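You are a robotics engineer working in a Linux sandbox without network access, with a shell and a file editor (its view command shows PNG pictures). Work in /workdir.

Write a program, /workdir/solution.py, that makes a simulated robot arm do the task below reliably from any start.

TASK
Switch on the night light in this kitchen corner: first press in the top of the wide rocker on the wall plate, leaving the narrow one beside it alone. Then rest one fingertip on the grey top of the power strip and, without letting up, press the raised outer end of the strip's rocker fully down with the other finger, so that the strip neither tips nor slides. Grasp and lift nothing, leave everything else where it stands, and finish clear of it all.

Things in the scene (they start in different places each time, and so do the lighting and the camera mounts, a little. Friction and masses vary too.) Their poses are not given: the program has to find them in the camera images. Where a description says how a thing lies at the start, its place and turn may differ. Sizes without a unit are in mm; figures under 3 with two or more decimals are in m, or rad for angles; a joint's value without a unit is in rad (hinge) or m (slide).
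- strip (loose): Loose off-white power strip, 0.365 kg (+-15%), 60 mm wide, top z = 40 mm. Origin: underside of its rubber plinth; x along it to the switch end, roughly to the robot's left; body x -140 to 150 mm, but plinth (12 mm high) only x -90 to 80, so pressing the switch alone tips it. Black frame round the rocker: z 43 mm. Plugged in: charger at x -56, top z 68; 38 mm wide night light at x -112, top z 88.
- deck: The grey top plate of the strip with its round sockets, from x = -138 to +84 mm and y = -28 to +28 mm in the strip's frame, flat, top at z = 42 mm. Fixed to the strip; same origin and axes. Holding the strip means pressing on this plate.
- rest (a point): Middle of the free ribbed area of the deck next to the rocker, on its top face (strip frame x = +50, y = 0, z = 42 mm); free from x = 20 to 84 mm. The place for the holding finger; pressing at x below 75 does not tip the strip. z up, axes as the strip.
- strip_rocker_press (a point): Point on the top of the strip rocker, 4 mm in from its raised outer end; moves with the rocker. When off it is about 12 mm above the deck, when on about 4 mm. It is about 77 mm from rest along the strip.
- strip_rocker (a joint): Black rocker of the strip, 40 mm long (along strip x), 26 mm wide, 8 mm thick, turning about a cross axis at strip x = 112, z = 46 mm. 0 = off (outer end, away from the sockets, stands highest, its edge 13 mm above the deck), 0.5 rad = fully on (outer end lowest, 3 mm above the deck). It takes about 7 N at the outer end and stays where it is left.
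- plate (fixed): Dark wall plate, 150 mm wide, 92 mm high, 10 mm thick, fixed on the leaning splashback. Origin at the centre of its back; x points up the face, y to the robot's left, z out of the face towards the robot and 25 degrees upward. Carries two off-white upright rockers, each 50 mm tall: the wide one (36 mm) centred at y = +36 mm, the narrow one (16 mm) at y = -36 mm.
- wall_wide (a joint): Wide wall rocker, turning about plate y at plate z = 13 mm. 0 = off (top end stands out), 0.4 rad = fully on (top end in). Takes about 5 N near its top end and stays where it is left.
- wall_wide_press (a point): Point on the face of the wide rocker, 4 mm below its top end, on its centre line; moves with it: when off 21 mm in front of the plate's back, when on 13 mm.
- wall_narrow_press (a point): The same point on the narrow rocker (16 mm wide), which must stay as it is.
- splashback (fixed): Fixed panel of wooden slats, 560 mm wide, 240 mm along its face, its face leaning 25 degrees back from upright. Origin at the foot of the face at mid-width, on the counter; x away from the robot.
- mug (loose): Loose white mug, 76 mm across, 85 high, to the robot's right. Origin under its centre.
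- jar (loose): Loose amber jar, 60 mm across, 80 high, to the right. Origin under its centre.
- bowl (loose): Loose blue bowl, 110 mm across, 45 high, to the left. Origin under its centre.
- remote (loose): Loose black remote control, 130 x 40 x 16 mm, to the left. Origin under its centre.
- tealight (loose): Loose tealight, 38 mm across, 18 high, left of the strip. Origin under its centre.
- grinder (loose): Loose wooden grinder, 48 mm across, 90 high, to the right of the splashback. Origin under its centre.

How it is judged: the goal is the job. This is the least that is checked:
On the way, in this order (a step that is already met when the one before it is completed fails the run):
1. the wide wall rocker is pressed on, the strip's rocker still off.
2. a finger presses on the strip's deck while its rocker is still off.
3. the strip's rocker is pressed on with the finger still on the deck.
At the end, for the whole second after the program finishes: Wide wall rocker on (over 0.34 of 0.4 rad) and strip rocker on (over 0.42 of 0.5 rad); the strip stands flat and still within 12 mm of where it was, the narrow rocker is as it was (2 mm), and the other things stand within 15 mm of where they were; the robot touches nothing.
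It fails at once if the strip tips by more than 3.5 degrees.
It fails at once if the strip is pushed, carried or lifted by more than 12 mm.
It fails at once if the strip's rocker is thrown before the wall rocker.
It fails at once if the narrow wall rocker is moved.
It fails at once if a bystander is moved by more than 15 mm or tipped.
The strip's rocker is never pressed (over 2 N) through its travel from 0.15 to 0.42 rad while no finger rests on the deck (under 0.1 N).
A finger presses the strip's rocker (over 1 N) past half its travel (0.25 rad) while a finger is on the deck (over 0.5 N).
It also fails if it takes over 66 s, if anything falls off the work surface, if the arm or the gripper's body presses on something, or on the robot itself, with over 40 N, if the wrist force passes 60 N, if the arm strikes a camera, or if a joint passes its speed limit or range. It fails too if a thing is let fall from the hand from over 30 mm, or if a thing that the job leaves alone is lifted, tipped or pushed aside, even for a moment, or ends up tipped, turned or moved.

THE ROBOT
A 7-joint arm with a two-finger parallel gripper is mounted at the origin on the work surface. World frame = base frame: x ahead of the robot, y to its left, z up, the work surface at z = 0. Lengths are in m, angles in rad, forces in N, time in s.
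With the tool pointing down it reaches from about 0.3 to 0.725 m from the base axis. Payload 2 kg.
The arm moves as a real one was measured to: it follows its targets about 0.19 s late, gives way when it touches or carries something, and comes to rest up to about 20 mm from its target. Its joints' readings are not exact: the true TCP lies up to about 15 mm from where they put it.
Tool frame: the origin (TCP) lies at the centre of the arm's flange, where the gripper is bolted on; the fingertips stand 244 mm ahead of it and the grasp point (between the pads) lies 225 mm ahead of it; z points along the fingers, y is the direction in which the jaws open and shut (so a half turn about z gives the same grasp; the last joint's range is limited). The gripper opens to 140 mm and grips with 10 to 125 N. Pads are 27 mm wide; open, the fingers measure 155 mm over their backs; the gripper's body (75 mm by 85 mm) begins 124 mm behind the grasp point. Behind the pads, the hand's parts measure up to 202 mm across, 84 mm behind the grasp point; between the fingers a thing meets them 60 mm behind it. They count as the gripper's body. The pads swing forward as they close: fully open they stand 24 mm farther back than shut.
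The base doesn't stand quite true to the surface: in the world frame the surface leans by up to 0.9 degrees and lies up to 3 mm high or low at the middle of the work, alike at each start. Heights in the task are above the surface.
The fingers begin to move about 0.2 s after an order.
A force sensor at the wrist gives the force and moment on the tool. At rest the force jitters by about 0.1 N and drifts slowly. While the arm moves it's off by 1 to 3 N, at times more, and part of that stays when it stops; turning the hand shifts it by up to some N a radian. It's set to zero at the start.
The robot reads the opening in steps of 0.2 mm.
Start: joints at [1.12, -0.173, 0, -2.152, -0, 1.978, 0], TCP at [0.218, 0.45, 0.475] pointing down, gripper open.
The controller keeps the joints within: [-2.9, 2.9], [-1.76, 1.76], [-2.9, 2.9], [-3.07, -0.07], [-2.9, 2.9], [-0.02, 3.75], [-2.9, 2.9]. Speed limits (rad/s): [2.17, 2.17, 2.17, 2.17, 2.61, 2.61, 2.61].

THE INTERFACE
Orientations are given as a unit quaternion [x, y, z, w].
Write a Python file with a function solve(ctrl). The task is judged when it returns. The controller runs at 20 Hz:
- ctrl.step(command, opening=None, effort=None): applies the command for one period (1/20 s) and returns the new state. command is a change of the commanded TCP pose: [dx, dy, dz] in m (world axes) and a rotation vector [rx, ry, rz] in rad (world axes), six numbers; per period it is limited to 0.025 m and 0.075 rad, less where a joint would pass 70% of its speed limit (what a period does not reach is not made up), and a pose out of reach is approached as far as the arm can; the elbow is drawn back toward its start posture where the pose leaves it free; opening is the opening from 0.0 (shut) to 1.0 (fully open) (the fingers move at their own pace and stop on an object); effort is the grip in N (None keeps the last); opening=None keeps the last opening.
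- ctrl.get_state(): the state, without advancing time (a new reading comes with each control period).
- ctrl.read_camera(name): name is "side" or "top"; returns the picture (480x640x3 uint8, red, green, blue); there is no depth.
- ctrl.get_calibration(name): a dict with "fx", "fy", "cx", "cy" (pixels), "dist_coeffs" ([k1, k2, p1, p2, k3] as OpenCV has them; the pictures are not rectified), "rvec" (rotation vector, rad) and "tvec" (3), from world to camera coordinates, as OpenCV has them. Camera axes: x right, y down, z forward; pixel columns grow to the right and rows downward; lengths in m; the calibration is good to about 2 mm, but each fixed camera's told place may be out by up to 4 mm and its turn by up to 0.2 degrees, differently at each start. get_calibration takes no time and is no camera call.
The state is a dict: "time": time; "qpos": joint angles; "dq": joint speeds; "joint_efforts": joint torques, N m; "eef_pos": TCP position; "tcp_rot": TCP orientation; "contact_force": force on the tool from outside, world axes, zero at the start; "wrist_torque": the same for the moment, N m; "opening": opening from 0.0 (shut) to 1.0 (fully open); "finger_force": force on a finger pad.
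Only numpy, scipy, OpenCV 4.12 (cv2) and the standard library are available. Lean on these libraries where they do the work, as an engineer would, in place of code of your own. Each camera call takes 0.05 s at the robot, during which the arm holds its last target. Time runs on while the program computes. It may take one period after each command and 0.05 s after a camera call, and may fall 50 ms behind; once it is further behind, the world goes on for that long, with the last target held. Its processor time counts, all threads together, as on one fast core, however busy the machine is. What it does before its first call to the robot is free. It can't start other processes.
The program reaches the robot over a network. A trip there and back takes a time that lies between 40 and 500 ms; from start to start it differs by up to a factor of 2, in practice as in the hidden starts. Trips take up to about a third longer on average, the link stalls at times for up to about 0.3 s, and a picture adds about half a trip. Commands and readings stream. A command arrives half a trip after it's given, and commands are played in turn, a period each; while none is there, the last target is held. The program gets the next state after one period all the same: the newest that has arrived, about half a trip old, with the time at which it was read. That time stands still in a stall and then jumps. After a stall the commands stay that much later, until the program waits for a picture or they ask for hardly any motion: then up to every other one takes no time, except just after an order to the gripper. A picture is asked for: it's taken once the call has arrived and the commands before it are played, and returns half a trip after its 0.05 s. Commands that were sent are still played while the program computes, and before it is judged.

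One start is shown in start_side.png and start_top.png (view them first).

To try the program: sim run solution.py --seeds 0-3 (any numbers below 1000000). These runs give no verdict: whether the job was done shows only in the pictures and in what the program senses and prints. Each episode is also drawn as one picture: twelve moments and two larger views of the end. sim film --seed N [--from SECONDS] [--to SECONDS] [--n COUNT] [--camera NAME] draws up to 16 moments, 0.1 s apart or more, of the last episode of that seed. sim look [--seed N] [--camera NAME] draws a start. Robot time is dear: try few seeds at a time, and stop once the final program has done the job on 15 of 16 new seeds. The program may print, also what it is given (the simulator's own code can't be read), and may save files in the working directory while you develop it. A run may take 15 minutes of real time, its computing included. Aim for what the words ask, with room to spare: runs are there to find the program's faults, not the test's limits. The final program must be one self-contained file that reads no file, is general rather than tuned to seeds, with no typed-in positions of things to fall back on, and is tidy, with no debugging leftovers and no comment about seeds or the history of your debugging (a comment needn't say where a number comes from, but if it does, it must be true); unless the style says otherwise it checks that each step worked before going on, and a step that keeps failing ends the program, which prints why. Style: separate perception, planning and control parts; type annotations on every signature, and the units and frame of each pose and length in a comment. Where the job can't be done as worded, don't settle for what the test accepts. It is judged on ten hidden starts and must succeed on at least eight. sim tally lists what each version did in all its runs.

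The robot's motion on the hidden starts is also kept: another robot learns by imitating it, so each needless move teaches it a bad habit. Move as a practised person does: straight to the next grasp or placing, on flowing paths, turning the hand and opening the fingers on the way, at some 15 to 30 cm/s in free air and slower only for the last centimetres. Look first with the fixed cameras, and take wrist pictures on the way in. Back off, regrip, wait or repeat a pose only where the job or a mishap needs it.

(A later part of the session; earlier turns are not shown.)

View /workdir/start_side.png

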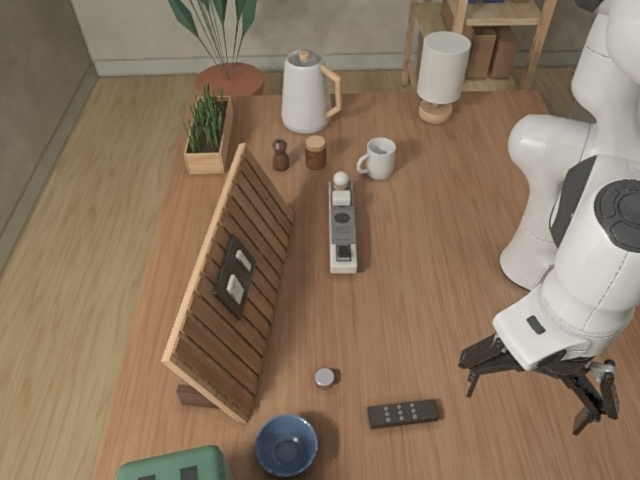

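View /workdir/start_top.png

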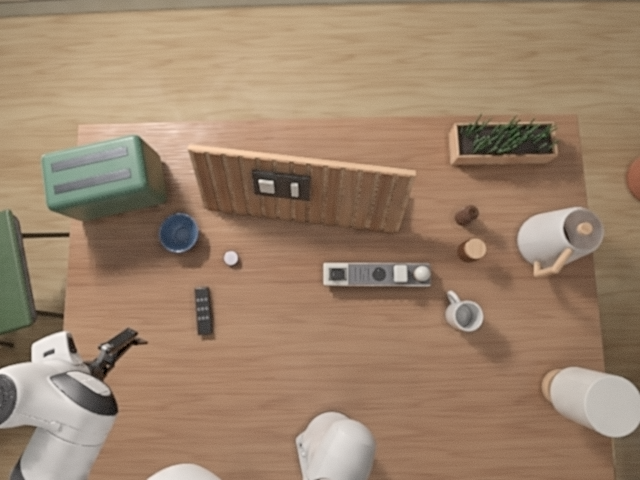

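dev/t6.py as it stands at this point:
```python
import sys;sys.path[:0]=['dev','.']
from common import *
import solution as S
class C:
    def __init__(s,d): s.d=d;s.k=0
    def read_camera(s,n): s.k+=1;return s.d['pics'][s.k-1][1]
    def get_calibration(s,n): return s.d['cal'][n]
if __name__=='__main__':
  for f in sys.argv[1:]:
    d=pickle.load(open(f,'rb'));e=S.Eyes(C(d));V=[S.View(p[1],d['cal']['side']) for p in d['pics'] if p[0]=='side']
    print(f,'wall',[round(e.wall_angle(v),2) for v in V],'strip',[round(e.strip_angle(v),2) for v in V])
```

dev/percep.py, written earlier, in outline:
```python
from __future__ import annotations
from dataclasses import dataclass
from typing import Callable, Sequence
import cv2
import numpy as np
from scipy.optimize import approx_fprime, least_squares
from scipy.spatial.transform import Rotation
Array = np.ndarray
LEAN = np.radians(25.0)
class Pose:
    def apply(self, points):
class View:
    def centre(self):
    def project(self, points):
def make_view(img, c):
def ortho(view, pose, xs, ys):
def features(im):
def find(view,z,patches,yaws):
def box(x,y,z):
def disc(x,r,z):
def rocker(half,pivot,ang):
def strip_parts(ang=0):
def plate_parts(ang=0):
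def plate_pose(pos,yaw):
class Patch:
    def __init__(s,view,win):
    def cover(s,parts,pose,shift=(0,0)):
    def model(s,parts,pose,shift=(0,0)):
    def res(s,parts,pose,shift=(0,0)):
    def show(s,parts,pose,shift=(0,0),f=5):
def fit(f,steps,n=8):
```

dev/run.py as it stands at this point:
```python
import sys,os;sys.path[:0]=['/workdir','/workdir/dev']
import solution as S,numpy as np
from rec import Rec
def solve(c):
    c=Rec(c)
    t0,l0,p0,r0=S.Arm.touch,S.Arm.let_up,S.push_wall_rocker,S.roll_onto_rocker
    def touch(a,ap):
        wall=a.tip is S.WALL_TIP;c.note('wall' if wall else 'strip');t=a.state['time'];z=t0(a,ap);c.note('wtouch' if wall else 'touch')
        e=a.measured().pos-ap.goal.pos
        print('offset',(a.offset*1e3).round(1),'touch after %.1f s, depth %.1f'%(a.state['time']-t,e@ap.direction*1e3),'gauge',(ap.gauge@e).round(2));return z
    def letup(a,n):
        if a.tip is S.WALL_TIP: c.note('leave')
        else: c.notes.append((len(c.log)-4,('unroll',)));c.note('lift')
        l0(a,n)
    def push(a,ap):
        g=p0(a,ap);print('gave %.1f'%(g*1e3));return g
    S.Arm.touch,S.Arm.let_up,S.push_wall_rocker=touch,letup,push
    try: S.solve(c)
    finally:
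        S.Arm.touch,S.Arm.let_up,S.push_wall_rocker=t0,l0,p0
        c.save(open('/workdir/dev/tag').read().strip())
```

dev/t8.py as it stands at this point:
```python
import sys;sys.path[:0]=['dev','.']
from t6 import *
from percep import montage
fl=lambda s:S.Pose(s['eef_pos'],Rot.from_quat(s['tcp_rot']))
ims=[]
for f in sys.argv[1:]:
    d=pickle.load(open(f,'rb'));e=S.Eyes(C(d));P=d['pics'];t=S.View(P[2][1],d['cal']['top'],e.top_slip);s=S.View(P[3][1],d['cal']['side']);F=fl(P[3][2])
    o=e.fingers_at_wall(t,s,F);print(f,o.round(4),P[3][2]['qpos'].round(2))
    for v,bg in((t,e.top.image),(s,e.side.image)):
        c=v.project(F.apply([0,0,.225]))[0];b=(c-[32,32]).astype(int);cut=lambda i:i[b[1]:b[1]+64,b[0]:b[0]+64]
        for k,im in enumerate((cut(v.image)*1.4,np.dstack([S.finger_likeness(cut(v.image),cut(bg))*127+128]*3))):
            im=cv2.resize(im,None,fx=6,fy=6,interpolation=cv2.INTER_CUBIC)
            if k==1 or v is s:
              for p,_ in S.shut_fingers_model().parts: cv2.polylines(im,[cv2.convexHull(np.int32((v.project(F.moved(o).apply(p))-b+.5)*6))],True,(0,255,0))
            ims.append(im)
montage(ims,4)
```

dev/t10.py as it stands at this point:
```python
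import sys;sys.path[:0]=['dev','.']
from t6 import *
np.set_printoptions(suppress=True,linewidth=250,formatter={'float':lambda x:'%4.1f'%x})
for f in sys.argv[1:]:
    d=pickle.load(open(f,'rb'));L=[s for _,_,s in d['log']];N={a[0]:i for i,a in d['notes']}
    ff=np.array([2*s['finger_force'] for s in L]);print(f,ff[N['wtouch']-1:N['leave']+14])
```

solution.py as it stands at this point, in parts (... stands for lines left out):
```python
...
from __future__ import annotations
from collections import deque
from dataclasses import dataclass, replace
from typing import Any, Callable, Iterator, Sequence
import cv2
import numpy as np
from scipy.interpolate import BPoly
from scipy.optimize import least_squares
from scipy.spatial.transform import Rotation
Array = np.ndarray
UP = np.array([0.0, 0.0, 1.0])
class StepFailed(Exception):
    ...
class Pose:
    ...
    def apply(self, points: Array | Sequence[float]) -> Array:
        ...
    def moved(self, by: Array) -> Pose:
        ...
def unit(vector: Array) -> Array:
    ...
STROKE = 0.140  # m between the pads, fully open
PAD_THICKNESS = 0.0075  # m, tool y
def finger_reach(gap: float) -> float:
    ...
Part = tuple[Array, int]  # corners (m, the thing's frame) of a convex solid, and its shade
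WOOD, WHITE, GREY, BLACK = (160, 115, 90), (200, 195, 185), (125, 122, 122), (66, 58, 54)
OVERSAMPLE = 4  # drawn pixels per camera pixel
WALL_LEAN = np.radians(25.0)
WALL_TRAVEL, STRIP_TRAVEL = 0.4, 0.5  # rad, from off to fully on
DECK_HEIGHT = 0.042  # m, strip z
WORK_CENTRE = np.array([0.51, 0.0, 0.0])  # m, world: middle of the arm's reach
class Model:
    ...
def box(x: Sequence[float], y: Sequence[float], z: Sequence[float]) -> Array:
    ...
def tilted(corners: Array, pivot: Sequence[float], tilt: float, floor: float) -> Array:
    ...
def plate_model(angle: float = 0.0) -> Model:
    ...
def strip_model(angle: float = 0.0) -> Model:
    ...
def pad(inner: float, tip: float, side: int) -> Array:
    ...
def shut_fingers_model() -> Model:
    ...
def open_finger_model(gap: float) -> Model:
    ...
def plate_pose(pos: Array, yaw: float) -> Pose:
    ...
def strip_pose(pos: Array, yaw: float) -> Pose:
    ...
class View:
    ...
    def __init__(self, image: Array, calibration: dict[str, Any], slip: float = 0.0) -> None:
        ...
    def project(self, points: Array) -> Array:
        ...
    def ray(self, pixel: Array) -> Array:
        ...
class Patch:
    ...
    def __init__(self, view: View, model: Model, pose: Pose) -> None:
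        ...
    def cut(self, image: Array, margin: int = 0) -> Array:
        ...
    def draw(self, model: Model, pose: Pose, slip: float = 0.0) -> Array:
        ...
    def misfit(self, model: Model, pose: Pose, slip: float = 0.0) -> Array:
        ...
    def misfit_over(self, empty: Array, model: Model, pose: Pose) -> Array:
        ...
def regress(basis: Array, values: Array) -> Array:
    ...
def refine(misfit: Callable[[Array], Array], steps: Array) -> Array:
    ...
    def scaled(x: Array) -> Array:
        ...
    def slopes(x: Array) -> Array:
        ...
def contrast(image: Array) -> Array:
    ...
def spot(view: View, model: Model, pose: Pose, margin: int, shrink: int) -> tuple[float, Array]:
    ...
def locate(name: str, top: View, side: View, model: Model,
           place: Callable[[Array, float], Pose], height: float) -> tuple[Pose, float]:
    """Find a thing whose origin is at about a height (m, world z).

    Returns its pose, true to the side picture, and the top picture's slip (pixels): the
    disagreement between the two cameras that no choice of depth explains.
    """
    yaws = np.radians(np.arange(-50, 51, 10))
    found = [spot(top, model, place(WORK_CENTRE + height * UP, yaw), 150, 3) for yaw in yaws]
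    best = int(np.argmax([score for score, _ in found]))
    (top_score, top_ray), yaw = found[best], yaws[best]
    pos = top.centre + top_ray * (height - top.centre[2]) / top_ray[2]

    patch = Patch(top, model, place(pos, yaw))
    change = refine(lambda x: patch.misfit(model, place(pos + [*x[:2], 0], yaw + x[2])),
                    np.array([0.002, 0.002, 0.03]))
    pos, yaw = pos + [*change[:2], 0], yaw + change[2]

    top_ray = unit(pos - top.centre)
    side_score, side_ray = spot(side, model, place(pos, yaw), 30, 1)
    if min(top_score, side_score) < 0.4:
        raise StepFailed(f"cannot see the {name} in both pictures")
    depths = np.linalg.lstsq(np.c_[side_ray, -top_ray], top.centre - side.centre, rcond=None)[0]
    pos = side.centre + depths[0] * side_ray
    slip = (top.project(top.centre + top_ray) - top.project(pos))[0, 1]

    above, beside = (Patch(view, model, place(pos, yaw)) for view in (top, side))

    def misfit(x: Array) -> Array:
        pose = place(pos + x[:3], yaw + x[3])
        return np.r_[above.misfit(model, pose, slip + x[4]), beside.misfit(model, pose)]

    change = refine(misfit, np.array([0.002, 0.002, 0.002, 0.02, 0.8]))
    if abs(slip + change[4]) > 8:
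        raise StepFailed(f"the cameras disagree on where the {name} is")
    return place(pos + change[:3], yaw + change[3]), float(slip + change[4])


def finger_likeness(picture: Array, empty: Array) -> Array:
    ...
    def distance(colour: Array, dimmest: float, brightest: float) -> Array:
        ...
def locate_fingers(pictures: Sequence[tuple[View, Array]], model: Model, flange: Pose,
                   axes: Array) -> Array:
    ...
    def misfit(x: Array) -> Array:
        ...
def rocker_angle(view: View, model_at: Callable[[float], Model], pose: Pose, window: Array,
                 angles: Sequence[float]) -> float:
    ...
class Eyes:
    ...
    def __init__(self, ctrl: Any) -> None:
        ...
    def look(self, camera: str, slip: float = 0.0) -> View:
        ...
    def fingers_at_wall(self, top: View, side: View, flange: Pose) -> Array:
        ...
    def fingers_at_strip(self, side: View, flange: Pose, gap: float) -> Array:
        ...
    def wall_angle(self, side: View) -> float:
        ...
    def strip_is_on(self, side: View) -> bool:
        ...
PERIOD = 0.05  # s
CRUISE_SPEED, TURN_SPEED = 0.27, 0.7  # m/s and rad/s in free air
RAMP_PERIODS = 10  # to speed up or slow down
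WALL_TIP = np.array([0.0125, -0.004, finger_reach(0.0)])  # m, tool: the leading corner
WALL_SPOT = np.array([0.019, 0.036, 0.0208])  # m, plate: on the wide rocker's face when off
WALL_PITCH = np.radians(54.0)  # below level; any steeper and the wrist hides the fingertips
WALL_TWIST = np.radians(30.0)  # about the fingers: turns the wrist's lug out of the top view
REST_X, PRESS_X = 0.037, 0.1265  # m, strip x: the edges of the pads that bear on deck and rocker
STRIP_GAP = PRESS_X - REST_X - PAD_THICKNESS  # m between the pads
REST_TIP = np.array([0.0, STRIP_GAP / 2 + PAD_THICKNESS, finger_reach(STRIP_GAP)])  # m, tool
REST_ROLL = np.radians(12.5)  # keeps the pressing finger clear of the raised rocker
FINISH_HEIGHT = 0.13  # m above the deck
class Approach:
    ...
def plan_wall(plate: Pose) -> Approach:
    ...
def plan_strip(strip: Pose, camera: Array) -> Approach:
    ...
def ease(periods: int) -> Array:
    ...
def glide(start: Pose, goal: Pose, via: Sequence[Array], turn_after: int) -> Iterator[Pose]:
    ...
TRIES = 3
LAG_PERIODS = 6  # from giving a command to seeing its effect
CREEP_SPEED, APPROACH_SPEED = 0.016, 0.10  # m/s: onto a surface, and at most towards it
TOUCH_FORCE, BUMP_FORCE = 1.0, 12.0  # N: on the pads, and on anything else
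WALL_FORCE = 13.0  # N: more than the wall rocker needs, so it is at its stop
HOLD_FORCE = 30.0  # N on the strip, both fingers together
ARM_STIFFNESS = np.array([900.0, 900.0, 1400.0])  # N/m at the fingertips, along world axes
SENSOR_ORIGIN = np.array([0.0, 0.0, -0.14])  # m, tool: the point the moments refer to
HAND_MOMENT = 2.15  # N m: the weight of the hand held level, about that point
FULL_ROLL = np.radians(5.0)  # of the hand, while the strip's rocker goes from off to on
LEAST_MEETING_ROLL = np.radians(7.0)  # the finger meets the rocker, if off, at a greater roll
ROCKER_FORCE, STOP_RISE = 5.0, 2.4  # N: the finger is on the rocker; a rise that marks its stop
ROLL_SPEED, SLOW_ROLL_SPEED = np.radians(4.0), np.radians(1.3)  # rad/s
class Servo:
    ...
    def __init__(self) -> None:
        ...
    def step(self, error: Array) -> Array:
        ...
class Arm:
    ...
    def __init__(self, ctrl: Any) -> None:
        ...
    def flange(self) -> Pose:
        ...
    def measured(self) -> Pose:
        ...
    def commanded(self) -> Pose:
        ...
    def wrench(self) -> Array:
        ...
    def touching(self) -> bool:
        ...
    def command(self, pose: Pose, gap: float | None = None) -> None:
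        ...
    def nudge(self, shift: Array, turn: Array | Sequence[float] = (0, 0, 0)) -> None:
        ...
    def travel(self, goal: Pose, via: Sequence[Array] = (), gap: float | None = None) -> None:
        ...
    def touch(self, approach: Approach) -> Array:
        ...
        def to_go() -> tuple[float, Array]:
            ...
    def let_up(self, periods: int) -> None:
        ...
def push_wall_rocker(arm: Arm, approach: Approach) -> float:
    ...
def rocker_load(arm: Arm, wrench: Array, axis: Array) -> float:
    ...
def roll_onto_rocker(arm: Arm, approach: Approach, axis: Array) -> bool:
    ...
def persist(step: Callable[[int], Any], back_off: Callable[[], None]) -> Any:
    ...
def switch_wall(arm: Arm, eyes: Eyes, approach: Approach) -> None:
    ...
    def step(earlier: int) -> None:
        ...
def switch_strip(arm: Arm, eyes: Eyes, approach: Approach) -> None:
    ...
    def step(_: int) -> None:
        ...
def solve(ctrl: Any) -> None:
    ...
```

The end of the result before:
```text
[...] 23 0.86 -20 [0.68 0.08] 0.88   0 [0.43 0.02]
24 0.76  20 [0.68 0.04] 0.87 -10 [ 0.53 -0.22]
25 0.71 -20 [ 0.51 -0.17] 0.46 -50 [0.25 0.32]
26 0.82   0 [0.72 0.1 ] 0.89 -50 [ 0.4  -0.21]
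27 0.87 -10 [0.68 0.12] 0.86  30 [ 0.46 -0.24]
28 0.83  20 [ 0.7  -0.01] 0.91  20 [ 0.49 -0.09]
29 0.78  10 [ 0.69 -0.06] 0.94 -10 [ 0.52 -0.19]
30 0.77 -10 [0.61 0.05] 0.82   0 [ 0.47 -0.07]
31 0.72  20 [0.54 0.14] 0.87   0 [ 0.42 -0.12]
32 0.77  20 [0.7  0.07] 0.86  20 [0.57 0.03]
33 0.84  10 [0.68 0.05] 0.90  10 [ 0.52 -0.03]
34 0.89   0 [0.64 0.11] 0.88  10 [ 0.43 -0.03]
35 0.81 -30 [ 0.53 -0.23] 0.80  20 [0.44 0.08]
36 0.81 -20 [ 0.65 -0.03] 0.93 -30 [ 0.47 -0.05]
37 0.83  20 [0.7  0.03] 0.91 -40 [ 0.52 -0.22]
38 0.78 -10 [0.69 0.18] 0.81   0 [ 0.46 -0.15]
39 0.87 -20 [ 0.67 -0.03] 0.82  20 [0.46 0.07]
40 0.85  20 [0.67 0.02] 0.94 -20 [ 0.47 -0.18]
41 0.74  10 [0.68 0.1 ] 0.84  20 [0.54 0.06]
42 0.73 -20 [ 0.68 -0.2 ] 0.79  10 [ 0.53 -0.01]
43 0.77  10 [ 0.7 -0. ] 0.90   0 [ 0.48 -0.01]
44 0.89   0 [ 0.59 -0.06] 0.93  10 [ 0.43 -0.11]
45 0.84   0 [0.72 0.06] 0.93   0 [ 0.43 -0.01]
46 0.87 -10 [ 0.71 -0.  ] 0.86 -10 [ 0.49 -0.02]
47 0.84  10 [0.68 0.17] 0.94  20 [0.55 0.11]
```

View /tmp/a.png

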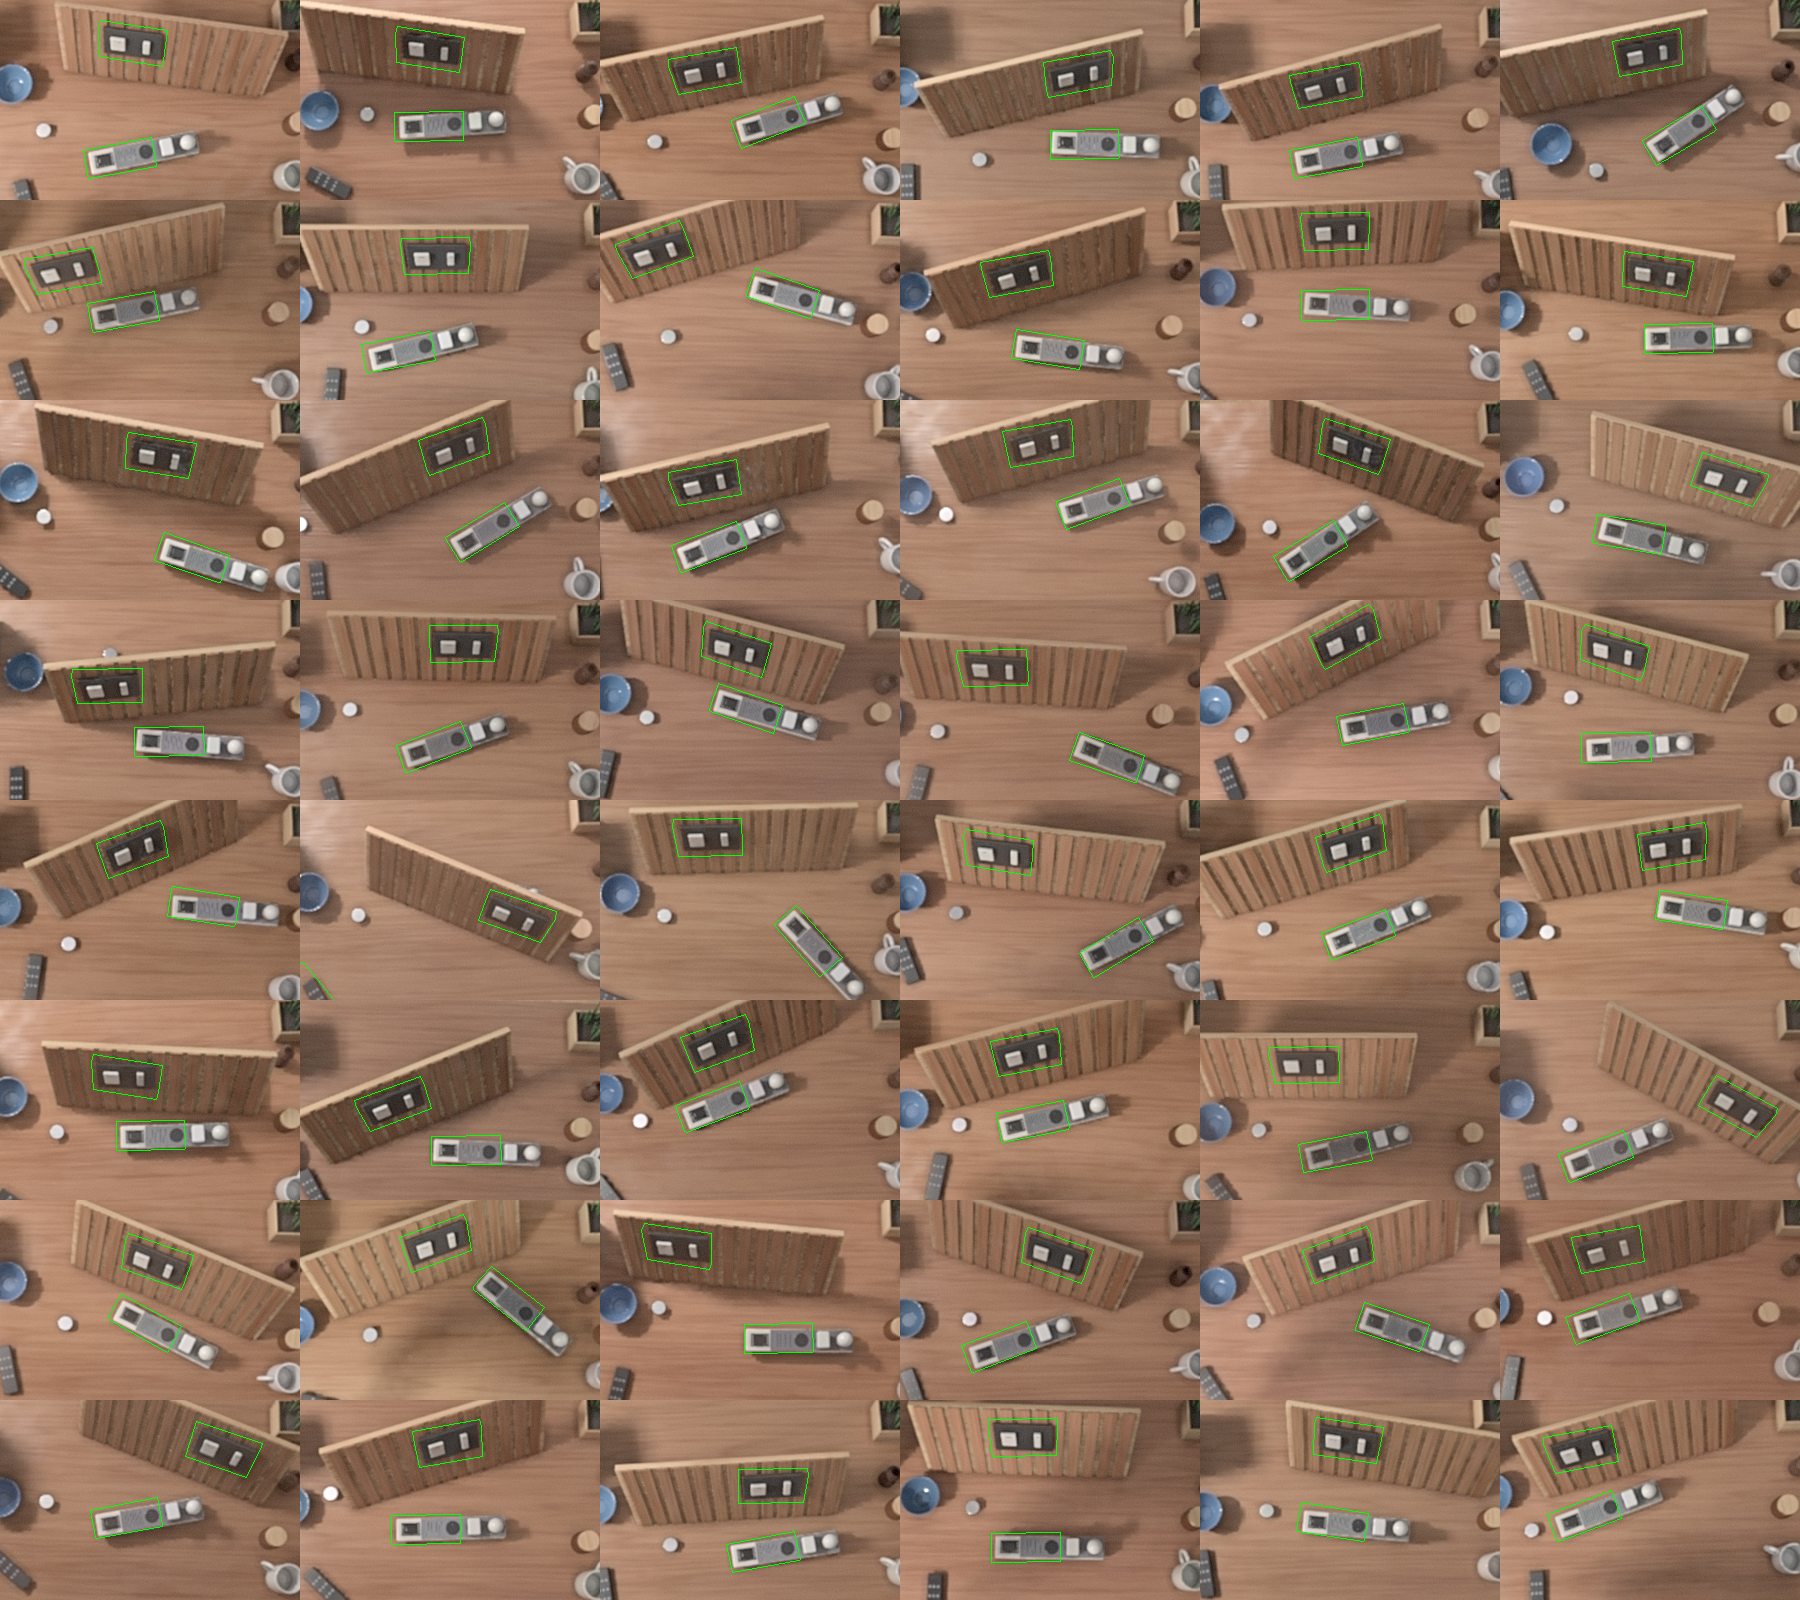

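```bash
cd /workdir; for s in 25 35 26 31 17 22; do f=$(sim look --seed $s --camera side | awk '{print $2}'); mv $f looks/${s}_side.png; done; python3 -c "
import cv2,numpy as np
r=lambda n:cv2.imread(f'looks/{n}.png')
cv2.imwrite('/tmp/a.png',np.vstack([np.hstack([cv2.resize(r('25_top')[120:360,160:480],None,fx=3,fy=3),cv2.resize(r('25_side')[90:330,160:480],None,fx=3,fy=3)]),np.hstack([r('35_side'),r('26_side'),r('31_side')])]))"
```

View /tmp/a.png

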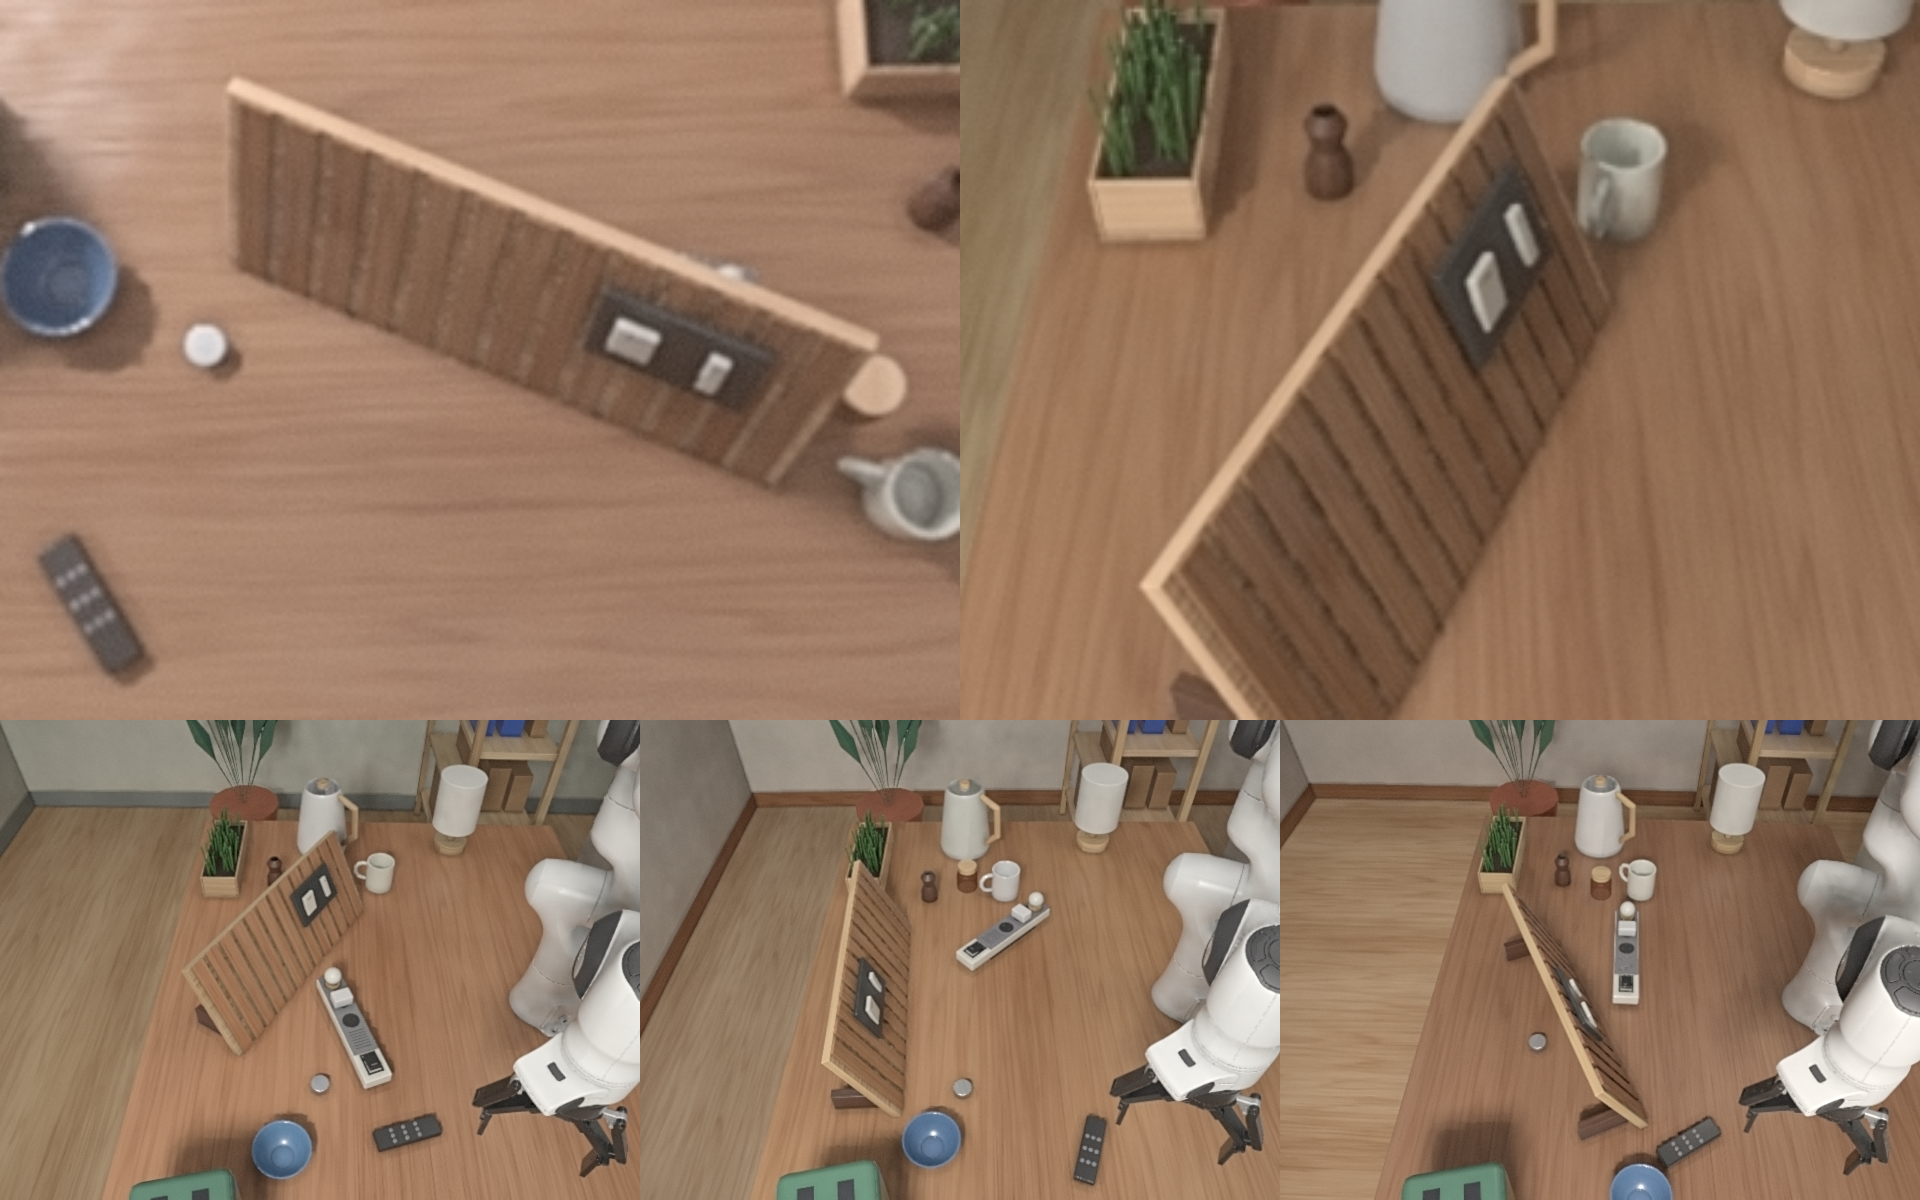

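```bash
cd /workdir; python3 - <<'E'
s=open('solution.py').read()
def rep(a,b):
    global s
    assert s.count(a)==1,a
    s=s.replace(a,b)
rep("np.arange(-50, 51, 10)","np.arange(-70, 71, 10)")
rep('''    pos = top.centre + top_ray * (h''','''    if top_score < 0.55:
        raise StepFailed(f"cannot see the {name} from above")
    pos = top.centre + top_ray * (h''')
rep('''    if min(top_score, side_score) < 0.4:
        raise StepFailed(f"cannot see the {name} in both pictures")''','''    if side_score < 0.3:
        raise StepFailed(f"cannot see the {name} from the side")''')
open('solution.py','w').write(s)
E
cat > dev/rep.py <<'E'
import sys;sys.path[:0]=['dev','.']
from t6 import *
from dataclasses import replace
from percep import ortho
np.set_printoptions(suppress=True,linewidth=250,precision=2)
for f in sys.argv[1:]:
    d=pickle.load(open(f,'rb'));L=[s for _,_,s in d['log']];N={a[0]:i for i,a in d['notes']}
    if 'touch' not in N: print(f,'no touch');continue
    sc=[];sp=S.spot
    def spot(v,m,p,mg,sh):
        r=sp(v,m,p,mg,sh)
        if sh==1: sc.append(r[0])
        return r
    S.spot=spot;e=S.Eyes(C(d));S.spot=sp
    V=[S.View(p[1],d['cal']['side']) for p in d['pics'] if p[0]=='side'];Q=np.array([s['qpos'] for s in L])
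    sh=[]
    for v,a in((V[0],0),(V[-1],.5)):
        m=S.strip_model(a);p=S.Patch(v,replace(m,window=S.box((0.080, 0.16), (-0.036, 0.036), (0.030, 0.050))),e.strip)
        sh.append(S.refine(lambda x:p.misfit(m,e.strip.moved(e.strip.rot.apply([*x,0]))),np.array([.001,.001])))
    r=Rot.from_euler('y',.25);P=S.Pose(e.strip.apply(r.apply([0,0,.004])+[.112,0,.046]),e.strip.rot*r);xs=np.arange(.003,.017,.00025);mark=xs[np.argmax(ortho(V[-1],P,xs,np.arange(-.004,.004,.00025)).mean((0,2)))]*1e3
    R=Rot.from_quat([s['tcp_rot'] for s in L]);F=np.array([s['contact_force'] for s in L]);M=np.array([s['wrist_torque'] for s in L]);ff=2*np.array([s['finger_force'] for s in L])
    t=N['touch'];u=N['unroll'];F=F-np.median(F[t-11:t-1],0);M=M-np.median(M[t-11:t-1],0);ax=e.strip.rot.apply([0,1,0]);z=R.apply([0,0,1])
    x=(np.cross(R.apply(S.REST_TIP-S.SENSOR_ORIGIN),F)-M+2.15*np.cross(z-z[t],[0,0,-1]))@ax/.0895;roll=np.degrees(np.arcsin(-R.apply([0,1,0])[:,2]))
    c=t+np.argmax((x[t:]>5)&(roll[t:]<10));lat=(np.linalg.norm(F[t:u,:2],axis=1)/(F[t:u,2]+3.6)).max()
    print(f[5:],'side',np.array(sc),'q4 %.2f q6 %.2f'%(Q[:,3].min(),Q[:,5].max()),'wallF %.1f/%.0f ang %.2f'%(np.median(ff[N['wtouch']:N['leave']]),ff[:N['strip']].max(),e.wall_angle(V[-1])),
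      'roll0 %.1f meet %.1f travel %.2f over %.2f'%(roll[t],roll[c],roll[c]-roll[u-1],roll[u-1]-roll[u:u+14].min()),'R %.1f->%.1f deck>%.0f lat %.2f'%(np.median(x[c:u]),x[u:u+5].max(),(F[:,2]-x)[c:u+3].min(),lat),'slid',(sh[1]-sh[0])*1e3,'mark %.1f'%mark)
E
echo r5 > dev/tag; sim run dev/run.py --seeds 22,26,31,35; OMP_NUM_THREADS=1 python3 dev/rep.py data/r4* data/r5*; OMP_NUM_THREADS=1 python3 dev/t8.py data/r5*
```

View /tmp/a.png

```text
seed 22: ran (20.24 s, 0.28 s of it while the program computed)
  peaks (forces smoothed over 0.04 s; joint_speed as a share of its limit): {'wrist_N': 29.45, 'joint_speed': 0.42}
  printed:
    offset [-7.4  4.  -7.7] touch after 2.2 s, depth -1.1 gauge [0.04 0.15]
    gave 6.7
    offset [-7.4  5.4 -8.9] touch after 2.7 s, depth 3.1 gauge [-0.31 -0.05]
    Both rockers are on.
    saved r5 176310
seed 26: ran (21.86 s, 0.33 s of it while the program computed)
  peaks (forces smoothed over 0.04 s; joint_speed as a share of its limit): {'wrist_N': 33.62, 'joint_speed': 0.28}
  printed:
    offset [ -2.6  -1.9 -16.7] touch after 1.9 s, depth 1.8 gauge [0.17 0.  ]
    gave 9.2
    offset [ -1.6  -0.8 -17.9] touch after 3.2 s, depth 15.9 gauge [-0.01  0.  ]
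    Both rockers are on.
    saved r5 224239
seed 31: ran (18.72 s, 0.33 s of it while the program computed)
  peaks (forces smoothed over 0.04 s; joint_speed as a share of its limit): {'wrist_N': 30.09, 'joint_speed': 0.4}
  printed:
    offset [-8.1  5.6  3.3] touch after 1.9 s, depth 0.2 gauge [-0.01 -0.03]
    gave 5.3
    offset [-8.7  8.9  0.5] touch after 1.8 s, depth -1.5 gauge [3.67 0.79]
    Both rockers are on.
    saved r5 198274
seed 35: ran (20.88 s, 0.66 s of it while the program computed)
  peaks (forces smoothed over 0.04 s; joint_speed as a share of its limit): {'wrist_N': 30.19, 'joint_speed': 0.3}
  printed:
    offset [ -6.4   4.9 -10.3] touch after 1.9 s, depth -1.2 gauge [-0.34  0.25]
    gave 6.8
    offset [-10.8   4.7  -9.6] touch after 2.0 s, depth 1.9 gauge [-0.26 -0.06]
    Both rockers are on.
    saved r5 182308
seed 22 drawn, picture: /workdir/pics/film_27_22.png
seed 26 drawn, picture: /workdir/pics/film_27_26.png
seed 31 drawn, picture: /workdir/pics/film_27_31.png
seed 35 drawn, picture: /workdir/pics/film_27_35.png
4 run
r4_196973.pkl side [0.67 0.87] q4 -2.75 q6 3.11 wallF 7.9/18 ang 0.40 roll0 12.7 meet 7.5 travel 4.85 over 0.19 R 11.1->18.1 deck>12 lat 0.40 slid [-0.37 -0.12] mark 12.0
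r4_200352.pkl side [0.73 0.87] q4 -2.64 q6 3.08 wallF 7.5/16 ang 0.40 roll0 12.9 meet 7.4 travel 4.77 over 0.15 R 10.4->16.8 deck>14 lat 0.32 slid [ 0. -0.] mark 11.8
r4_203291.pkl side [0.79 0.94] q4 -2.58 q6 3.07 wallF 6.9/15 ang 0.40 roll0 13.6 meet 7.3 travel 4.93 over 0.19 R 9.2->15.1 deck>15 lat 0.27 slid [-0.08 -0.04] mark 12.0
r4_211670.pkl side [0.82 0.95] q4 -2.81 q6 3.13 wallF 6.9/16 ang 0.36 roll0 13.0 meet 7.3 travel 4.88 over 0.30 R 9.5->16.5 deck>13 lat 0.33 slid [-0. -0.] mark 12.0
r5_176310.pkl side [0.58 0.92] q4 -2.69 q6 3.09 wallF 7.5/15 ang 0.40 roll0 12.3 meet 7.3 travel 5.03 over 0.14 R 10.1->15.9 deck>14 lat 0.27 slid [-0.02  0.01] mark 12.5
r5_182308.pkl side [0.91 0.92] q4 -3.02 q6 3.14 wallF 7.1/18 ang 0.40 roll0 13.1 meet 7.4 travel 4.75 over 0.32 R 8.8->16.0 deck>14 lat 0.29 slid [ 0.14 -0.15] mark 12.3
r5_198274.pkl side [0.59 0.93] q4 -2.97 q6 3.15 wallF 10.0/22 ang 0.40 roll0 13.2 meet 7.8 travel 5.92 over 0.37 R 7.3->14.6 deck>16 lat 0.55 slid [ 0.01 -0.  ] mark 13.3
r5_224239.pkl side [0.85 0.92] q4 -2.58 q6 3.05 wallF 10.8/14 ang 0.36 roll0 12.0 meet 7.8 travel 4.92 over 0.25 R 9.5->14.7 deck>16 lat 0.43 slid [-0.05 -0.16] mark 12.5
data/r5_176310.pkl [-0.0074  0.004  -0.0077] [ 0.28 -0.13 -0.25 -2.58 -0.06  3.06  0.51]
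data/r5_182308.pkl [-0.0064  0.0049 -0.0103] [-0.18 -0.48 -0.2  -2.91 -0.43  3.04  0.85]
data/r5_198274.pkl [-0.0081  0.0056  0.0033] [ 0.36 -0.61 -0.12 -2.97 -0.15  2.97  0.6 ]
data/r5_224239.pkl [-0.0026 -0.0019 -0.0167] [ 0.4  -0.05 -0.19 -2.48 -0.1   3.04  0.6 ]
```

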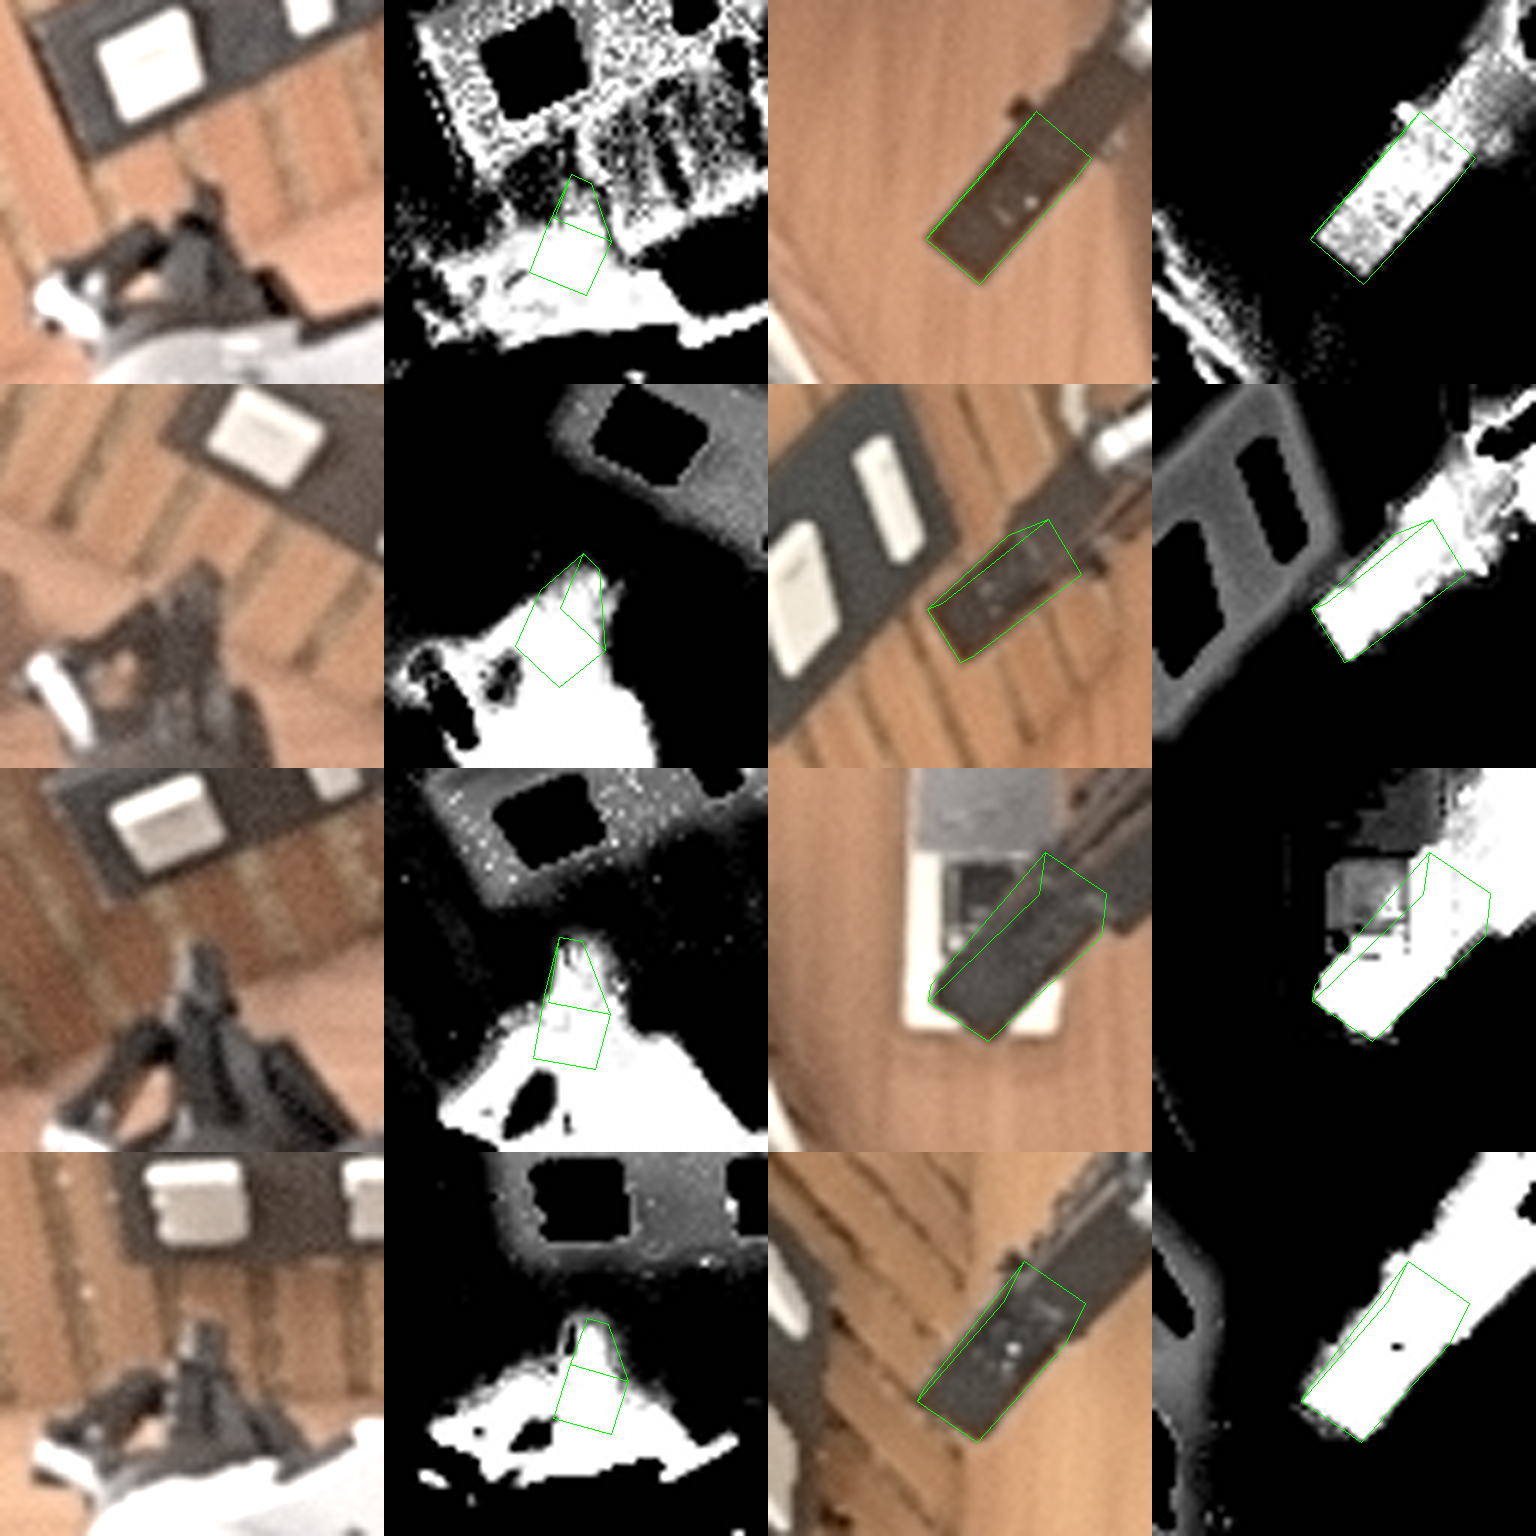

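```bash
cd /workdir; python3 dev/t10.py data/r5*; python3 dev/roll.py data/r5_198274.pkl 2 | head -26| cut -c1-12,72-170
cat > dev/t14.py <<'E'
import sys;sys.path[:0]=['dev','.']
from t6 import *
from scipy.optimize import least_squares
np.set_printoptions(suppress=True,linewidth=200,precision=1)
fl=lambda s:S.Pose(s['eef_pos'],Rot.from_quat(s['tcp_rot']))
D=[]
for f in sorted(glob.glob('data/r[1-9]*')):
    d=pickle.load(open(f,'rb'));P=d['pics'];N={a[0]:i for i,a in d['notes']}
    if 'touch' not in N or 'r3_198280' in f: continue
    e=S.Eyes(C(d));V=[S.View(p[1],d['cal'][p[0]]) for p in P];V[2].slip[1]=e.top_slip
    Fw=fl(P[3][2]);ew=e.fingers_at_wall(V[2],V[3],Fw);sw=S.unit(Fw.apply([0,0,.244])-V[3].centre)
    F=fl(P[4][2]).moved(ew);gap=P[4][2]['opening']*.14;sight=S.unit(F.apply([0,-.04,.238])-V[4].centre)
    es=ew+e.fingers_at_strip(V[4],F,gap);tip=np.array([0,gap/2+.0075,S.finger_reach(gap)]);z=fl(d['log'][N['touch']][2]).apply(tip)[2]+es[2]-e.strip.pos[2]-.042
    es=es-sight*z/sight[2]
    D.append(dict(f=f,qw=P[3][2]['qpos'],ew=ew,sw=sw,qs=P[4][2]['qpos'],es=es,z=e.strip.pos[2],top=V[2],side=V[3],bt=e.top.image,bs=e.side.image,F=Fw,ss=sight))
def err(x,q,t): return (fk(q+x[:7])-fk(q))[:3]@np.r_[t,1]
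def res(x):
    r=[x[:7]/.02*.001]
    for k,o in enumerate(D):
        c=x[7+3*k:10+3*k];w=err(x,o['qw'],[0,0,.244])+c-o['ew'];w=w-.7*o['sw']*(w@o['sw'])
        r+=[c[:2]/.004*.001,[(c[2]-o['z'])/.003*.001],w,err(x,o['qs'],[0,-.04,.238])+c-o['es']]
    return np.concatenate(r)
x=least_squares(res,np.zeros(7+3*len(D))).x;print(x[:7]*1e3)
for k,o in enumerate(D):
    c=x[7+3*k:10+3*k];o['true']=err(x,o['qw'],[0,0,.244])+c;w=o['ew']-o['true']
    print(o['f'],'c',c*1e3,'z %.1f'%(o['z']*1e3),'wall res',w*1e3,'along %.1f'%(w@o['sw']*1e3),'strip res',(o['es']-err(x,o['qs'],[0,-.04,.238])-c)*1e3)
pickle.dump(D,open('/tmp/D.pkl','wb'))
E
OMP_NUM_THREADS=1 python3 dev/t14.py
```

```text
data/r5_176310.pkl [ 1.3  5.3  5.5  5.7  5.7  5.7  5.7  5.7  7.0  7.1  7.3  7.5  7.7  7.7  7.6  7.5  7.5  7.6  7.7  7.8  7.9  8.0  8.0 14.4 14.5 14.7 14.8 14.9 15.2 15.2 15.2 15.2 15.1 11.4  6.0  5.4  5.5  5.4]
data/r5_182308.pkl [ 3.0  5.0  6.4  6.4  6.5  6.5  6.6  6.6  6.8  6.9  7.1  7.3  7.4  7.5  7.6  7.7  7.7  7.7  7.7 17.5 17.2 17.2 17.4 16.9 15.6 10.3  6.6  4.8  3.9  3.5  2.8  0.3  0.0  0.0]
data/r5_198274.pkl [ 3.2  6.9  6.9  6.9  6.9  6.9  7.4  8.2  9.5  9.8 10.0 10.3 10.6 10.8 11.0 11.1 11.2 11.2 11.1 21.9 21.7 21.6 21.5 21.6 19.7 12.0  6.7  5.3  5.3  5.1  3.1  0.3  0.0  0.0]
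data/r5_224239.pkl [ 4.7  4.4  4.4  4.5  4.4  4.6  4.7  4.8  4.8  4.8  4.9  4.9  5.0  5.0  5.0  5.0  5.0  4.9  4.9  4.8 10.8 11.0 10.9 11.0 11.1 11.2 11.2 11.3 11.4 11.5 11.6 11.7 11.8 11.9 11.9 12.0 12.1 12.3 12.8 13.1 13.4 13.8 14.1 14.5 14.4 14.5 13.3  6.8  5.9
  5.9  5.3  2.1  0.0  0.0]
[0.047, -0.0
154 8.80 F [0 roll 11.89 12.51 -0.62 [  14.8   -2.2   64.0] [  12.8   -2.6   65.2] 82.1
156 8.89 F [0 roll 11.91 12.57 -0.66 [  14.0   -2.2   64.2] [   9.4   -2.5   59.0] 82.1
158 8.89 F [0 roll 11.91 12.63 -0.72 [  14.0   -2.2   64.2] [   7.3   -2.5   54.2] 82.1
160 8.89 F [0 roll 11.91 12.63 -0.72 [  14.0   -2.2   64.2] [   7.3   -2.5   54.2] 82.1
162 9.20 F [0 roll 12.18 12.72 -0.53 [   9.6   -0.1   59.1] [   5.6   -2.8   49.2] 82.1
164 9.30 F [0 roll 12.19 12.91 -0.72 [   8.9    0.8   57.1] [   3.4   -3.7   38.7] 82.1
166 9.39 F [0 roll 12.30 13.06 -0.76 [   8.6    1.5   55.2] [   2.6   -4.7   29.6] 82.1
168 9.49 F [0 roll 12.30 13.12 -0.82 [   8.1    2.1   53.6] [   1.7   -5.7   21.1] 82.1
170 9.60 F [0 roll 12.52 13.13 -0.61 [   8.2    2.7   51.5] [   0.3   -6.8   12.5] 82.1
172 9.70 F [0 roll 12.99 13.13 -0.14 [   8.1    4.0   46.2] [  -1.5   -8.2    4.4] 82.1
174 9.80 F [0 roll 13.27 13.13  0.13 [   6.7    4.3   38.1] [  -2.9   -9.9   -1.9] 82.1
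176 9.90 F [0 roll 13.32 13.13  0.18 [   5.2    4.0   28.8] [  -4.0  -11.3   -5.9] 82.1
178 10.00 F 00 roll 13.26 13.13  0.13 [   3.9    3.2   19.4] [  -5.0  -12.3   -8.1] 82.1
180 10.09 F 00 roll 13.19 13.13  0.06 [   2.7    2.4   11.1] [  -6.2  -13.2   -9.3] 82.1
182 10.20 F 00 roll 13.10 13.13 -0.03 [   0.9    1.2    2.7] [  -7.9  -13.9  -10.0] 82.1
184 10.30 F 92 roll 13.16 13.13  0.03 [   0.0    0.0    0.0] [  -8.2  -13.0  -12.4] 82.1
186 10.40 F 35 roll 13.31 13.13  0.18 [  -0.1   -0.6    0.2] [  -8.0  -11.0  -18.1] 82.1
188 10.50 F 47 roll 13.43 13.13  0.29 [  -0.2   -0.4    0.1] [  -7.6   -8.9  -20.6] 82.1
190 10.60 F 21 roll 13.53 13.13  0.39 [  -0.3   -0.3    0.1] [  -7.3   -7.8  -22.0] 82.1
192 10.70 F 43 roll 13.63 13.13  0.50 [  -0.3   -0.1   -0.1] [  -6.8   -6.0  -24.5] 82.1
194 10.79 F 75 roll 13.77 13.13  0.64 [  -0.3    0.1   -0.3] [  -6.6   -3.5  -26.7] 82.1
196 10.89 F 91 roll 13.88 12.93  0.95 [  -0.4    0.3   -0.5] [  -6.3   -1.0  -28.1] 82.1
198 11.00 F 61 roll 13.92 12.53  1.39 [  -0.4    0.4   -0.6] [  -6.0    1.2  -28.9] 82.1
200 11.10 F 04 roll 13.96 12.13  1.83 [  -0.4    0.5   -0.6] [  -5.9    3.4  -29.8] 82.1
202 11.19 F 37 roll 14.01 11.73  2.28 [  -0.4    0.6   -0.7] [  -5.8    5.8  -30.4] 82.1
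[  2.7  18.5   4.3  -2.1  22.1  -8.3 -28.3]
data/r1_199720.pkl c [-0.3  2.3  6.3] z 7.9 wall res [-0.7 -1.5 -1.7] along 2.3 strip res [ 0.6  0.3 -0.1]
data/r2_178580.pkl c [-0.2  1.6  2.4] z 3.8 wall res [-0.1 -2.2 -2.8] along 3.5 strip res [0.4 0.2 0.2]
data/r2_200352.pkl c [ 0.8  5.1 11. ] z 11.3 wall res [ 0.6 -2.9 -3.6] along 4.7 strip res [-0.1  0.5  0.3]
data/r2_203291.pkl c [-2.1 -3.3  6.2] z 5.5 wall res [ 0.3 -2.2 -3.9] along 4.4 strip res [-0.2 -0.2  0.6]
data/r3_195575.pkl c [ 1.6  0.1 -0.2] z 0.8 wall res [1.3 0.5 0.4] along -0.6 strip res [-1.3 -0.2 -0.2]
data/r3_217722.pkl c [ 1.  -1.2  2.5] z 3.0 wall res [0.2 1.2 1.5] along -1.9 strip res [-0.2 -0.  -0.3]
data/r4_196973.pkl c [3.4 4.5 8.9] z 8.6 wall res [0.8 1.3 1.8] along -2.1 strip res [-0.7  0.3 -0.4]
data/r4_200352.pkl c [ 1.1  4.8 10.5] z 11.3 wall res [0.6 0.7 0.3] along -0.6 strip res [-0.6 -0.   0. ]
data/r4_203291.pkl c [-2.  -3.5  6.3] z 5.5 wall res [ 0.4  0.1 -0.3] along 0.2 strip res [-0.5 -0.5  0.2]
data/r4_211670.pkl c [ 4.  -0.3  4.8] z 5.3 wall res [ 0.1 -1.1 -0.6] along 1.2 strip res [ 0.2  0.4 -0.3]
data/r5_176310.pkl c [-0.7 -1.4  2.6] z 2.8 wall res [-0.7  3.4  4.3] along -5.5 strip res [ 0.1 -0.1 -0.6]
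data/r5_182308.pkl c [-1.   1.   0.6] z 2.3 wall res [-0.2  1.5  1.5] along -2.1 strip res [ 0.2  0.  -0.4]
data/r5_198274.pkl c [-2.   2.5 10. ] z 10.0 wall res [-0.1  3.1  5.7] along -6.4 strip res [ 0.2  0.6 -1.1]
data/r5_224239.pkl c [3.2 1.2 3.3] z 2.0 wall res [ 0.5 -4.3 -4.8] along 6.4 strip res [0.5 0.8 0.3]
Exception ignored on flushing sys.stdout:
BrokenPipeError: [Errno 32] Broken pipe
```

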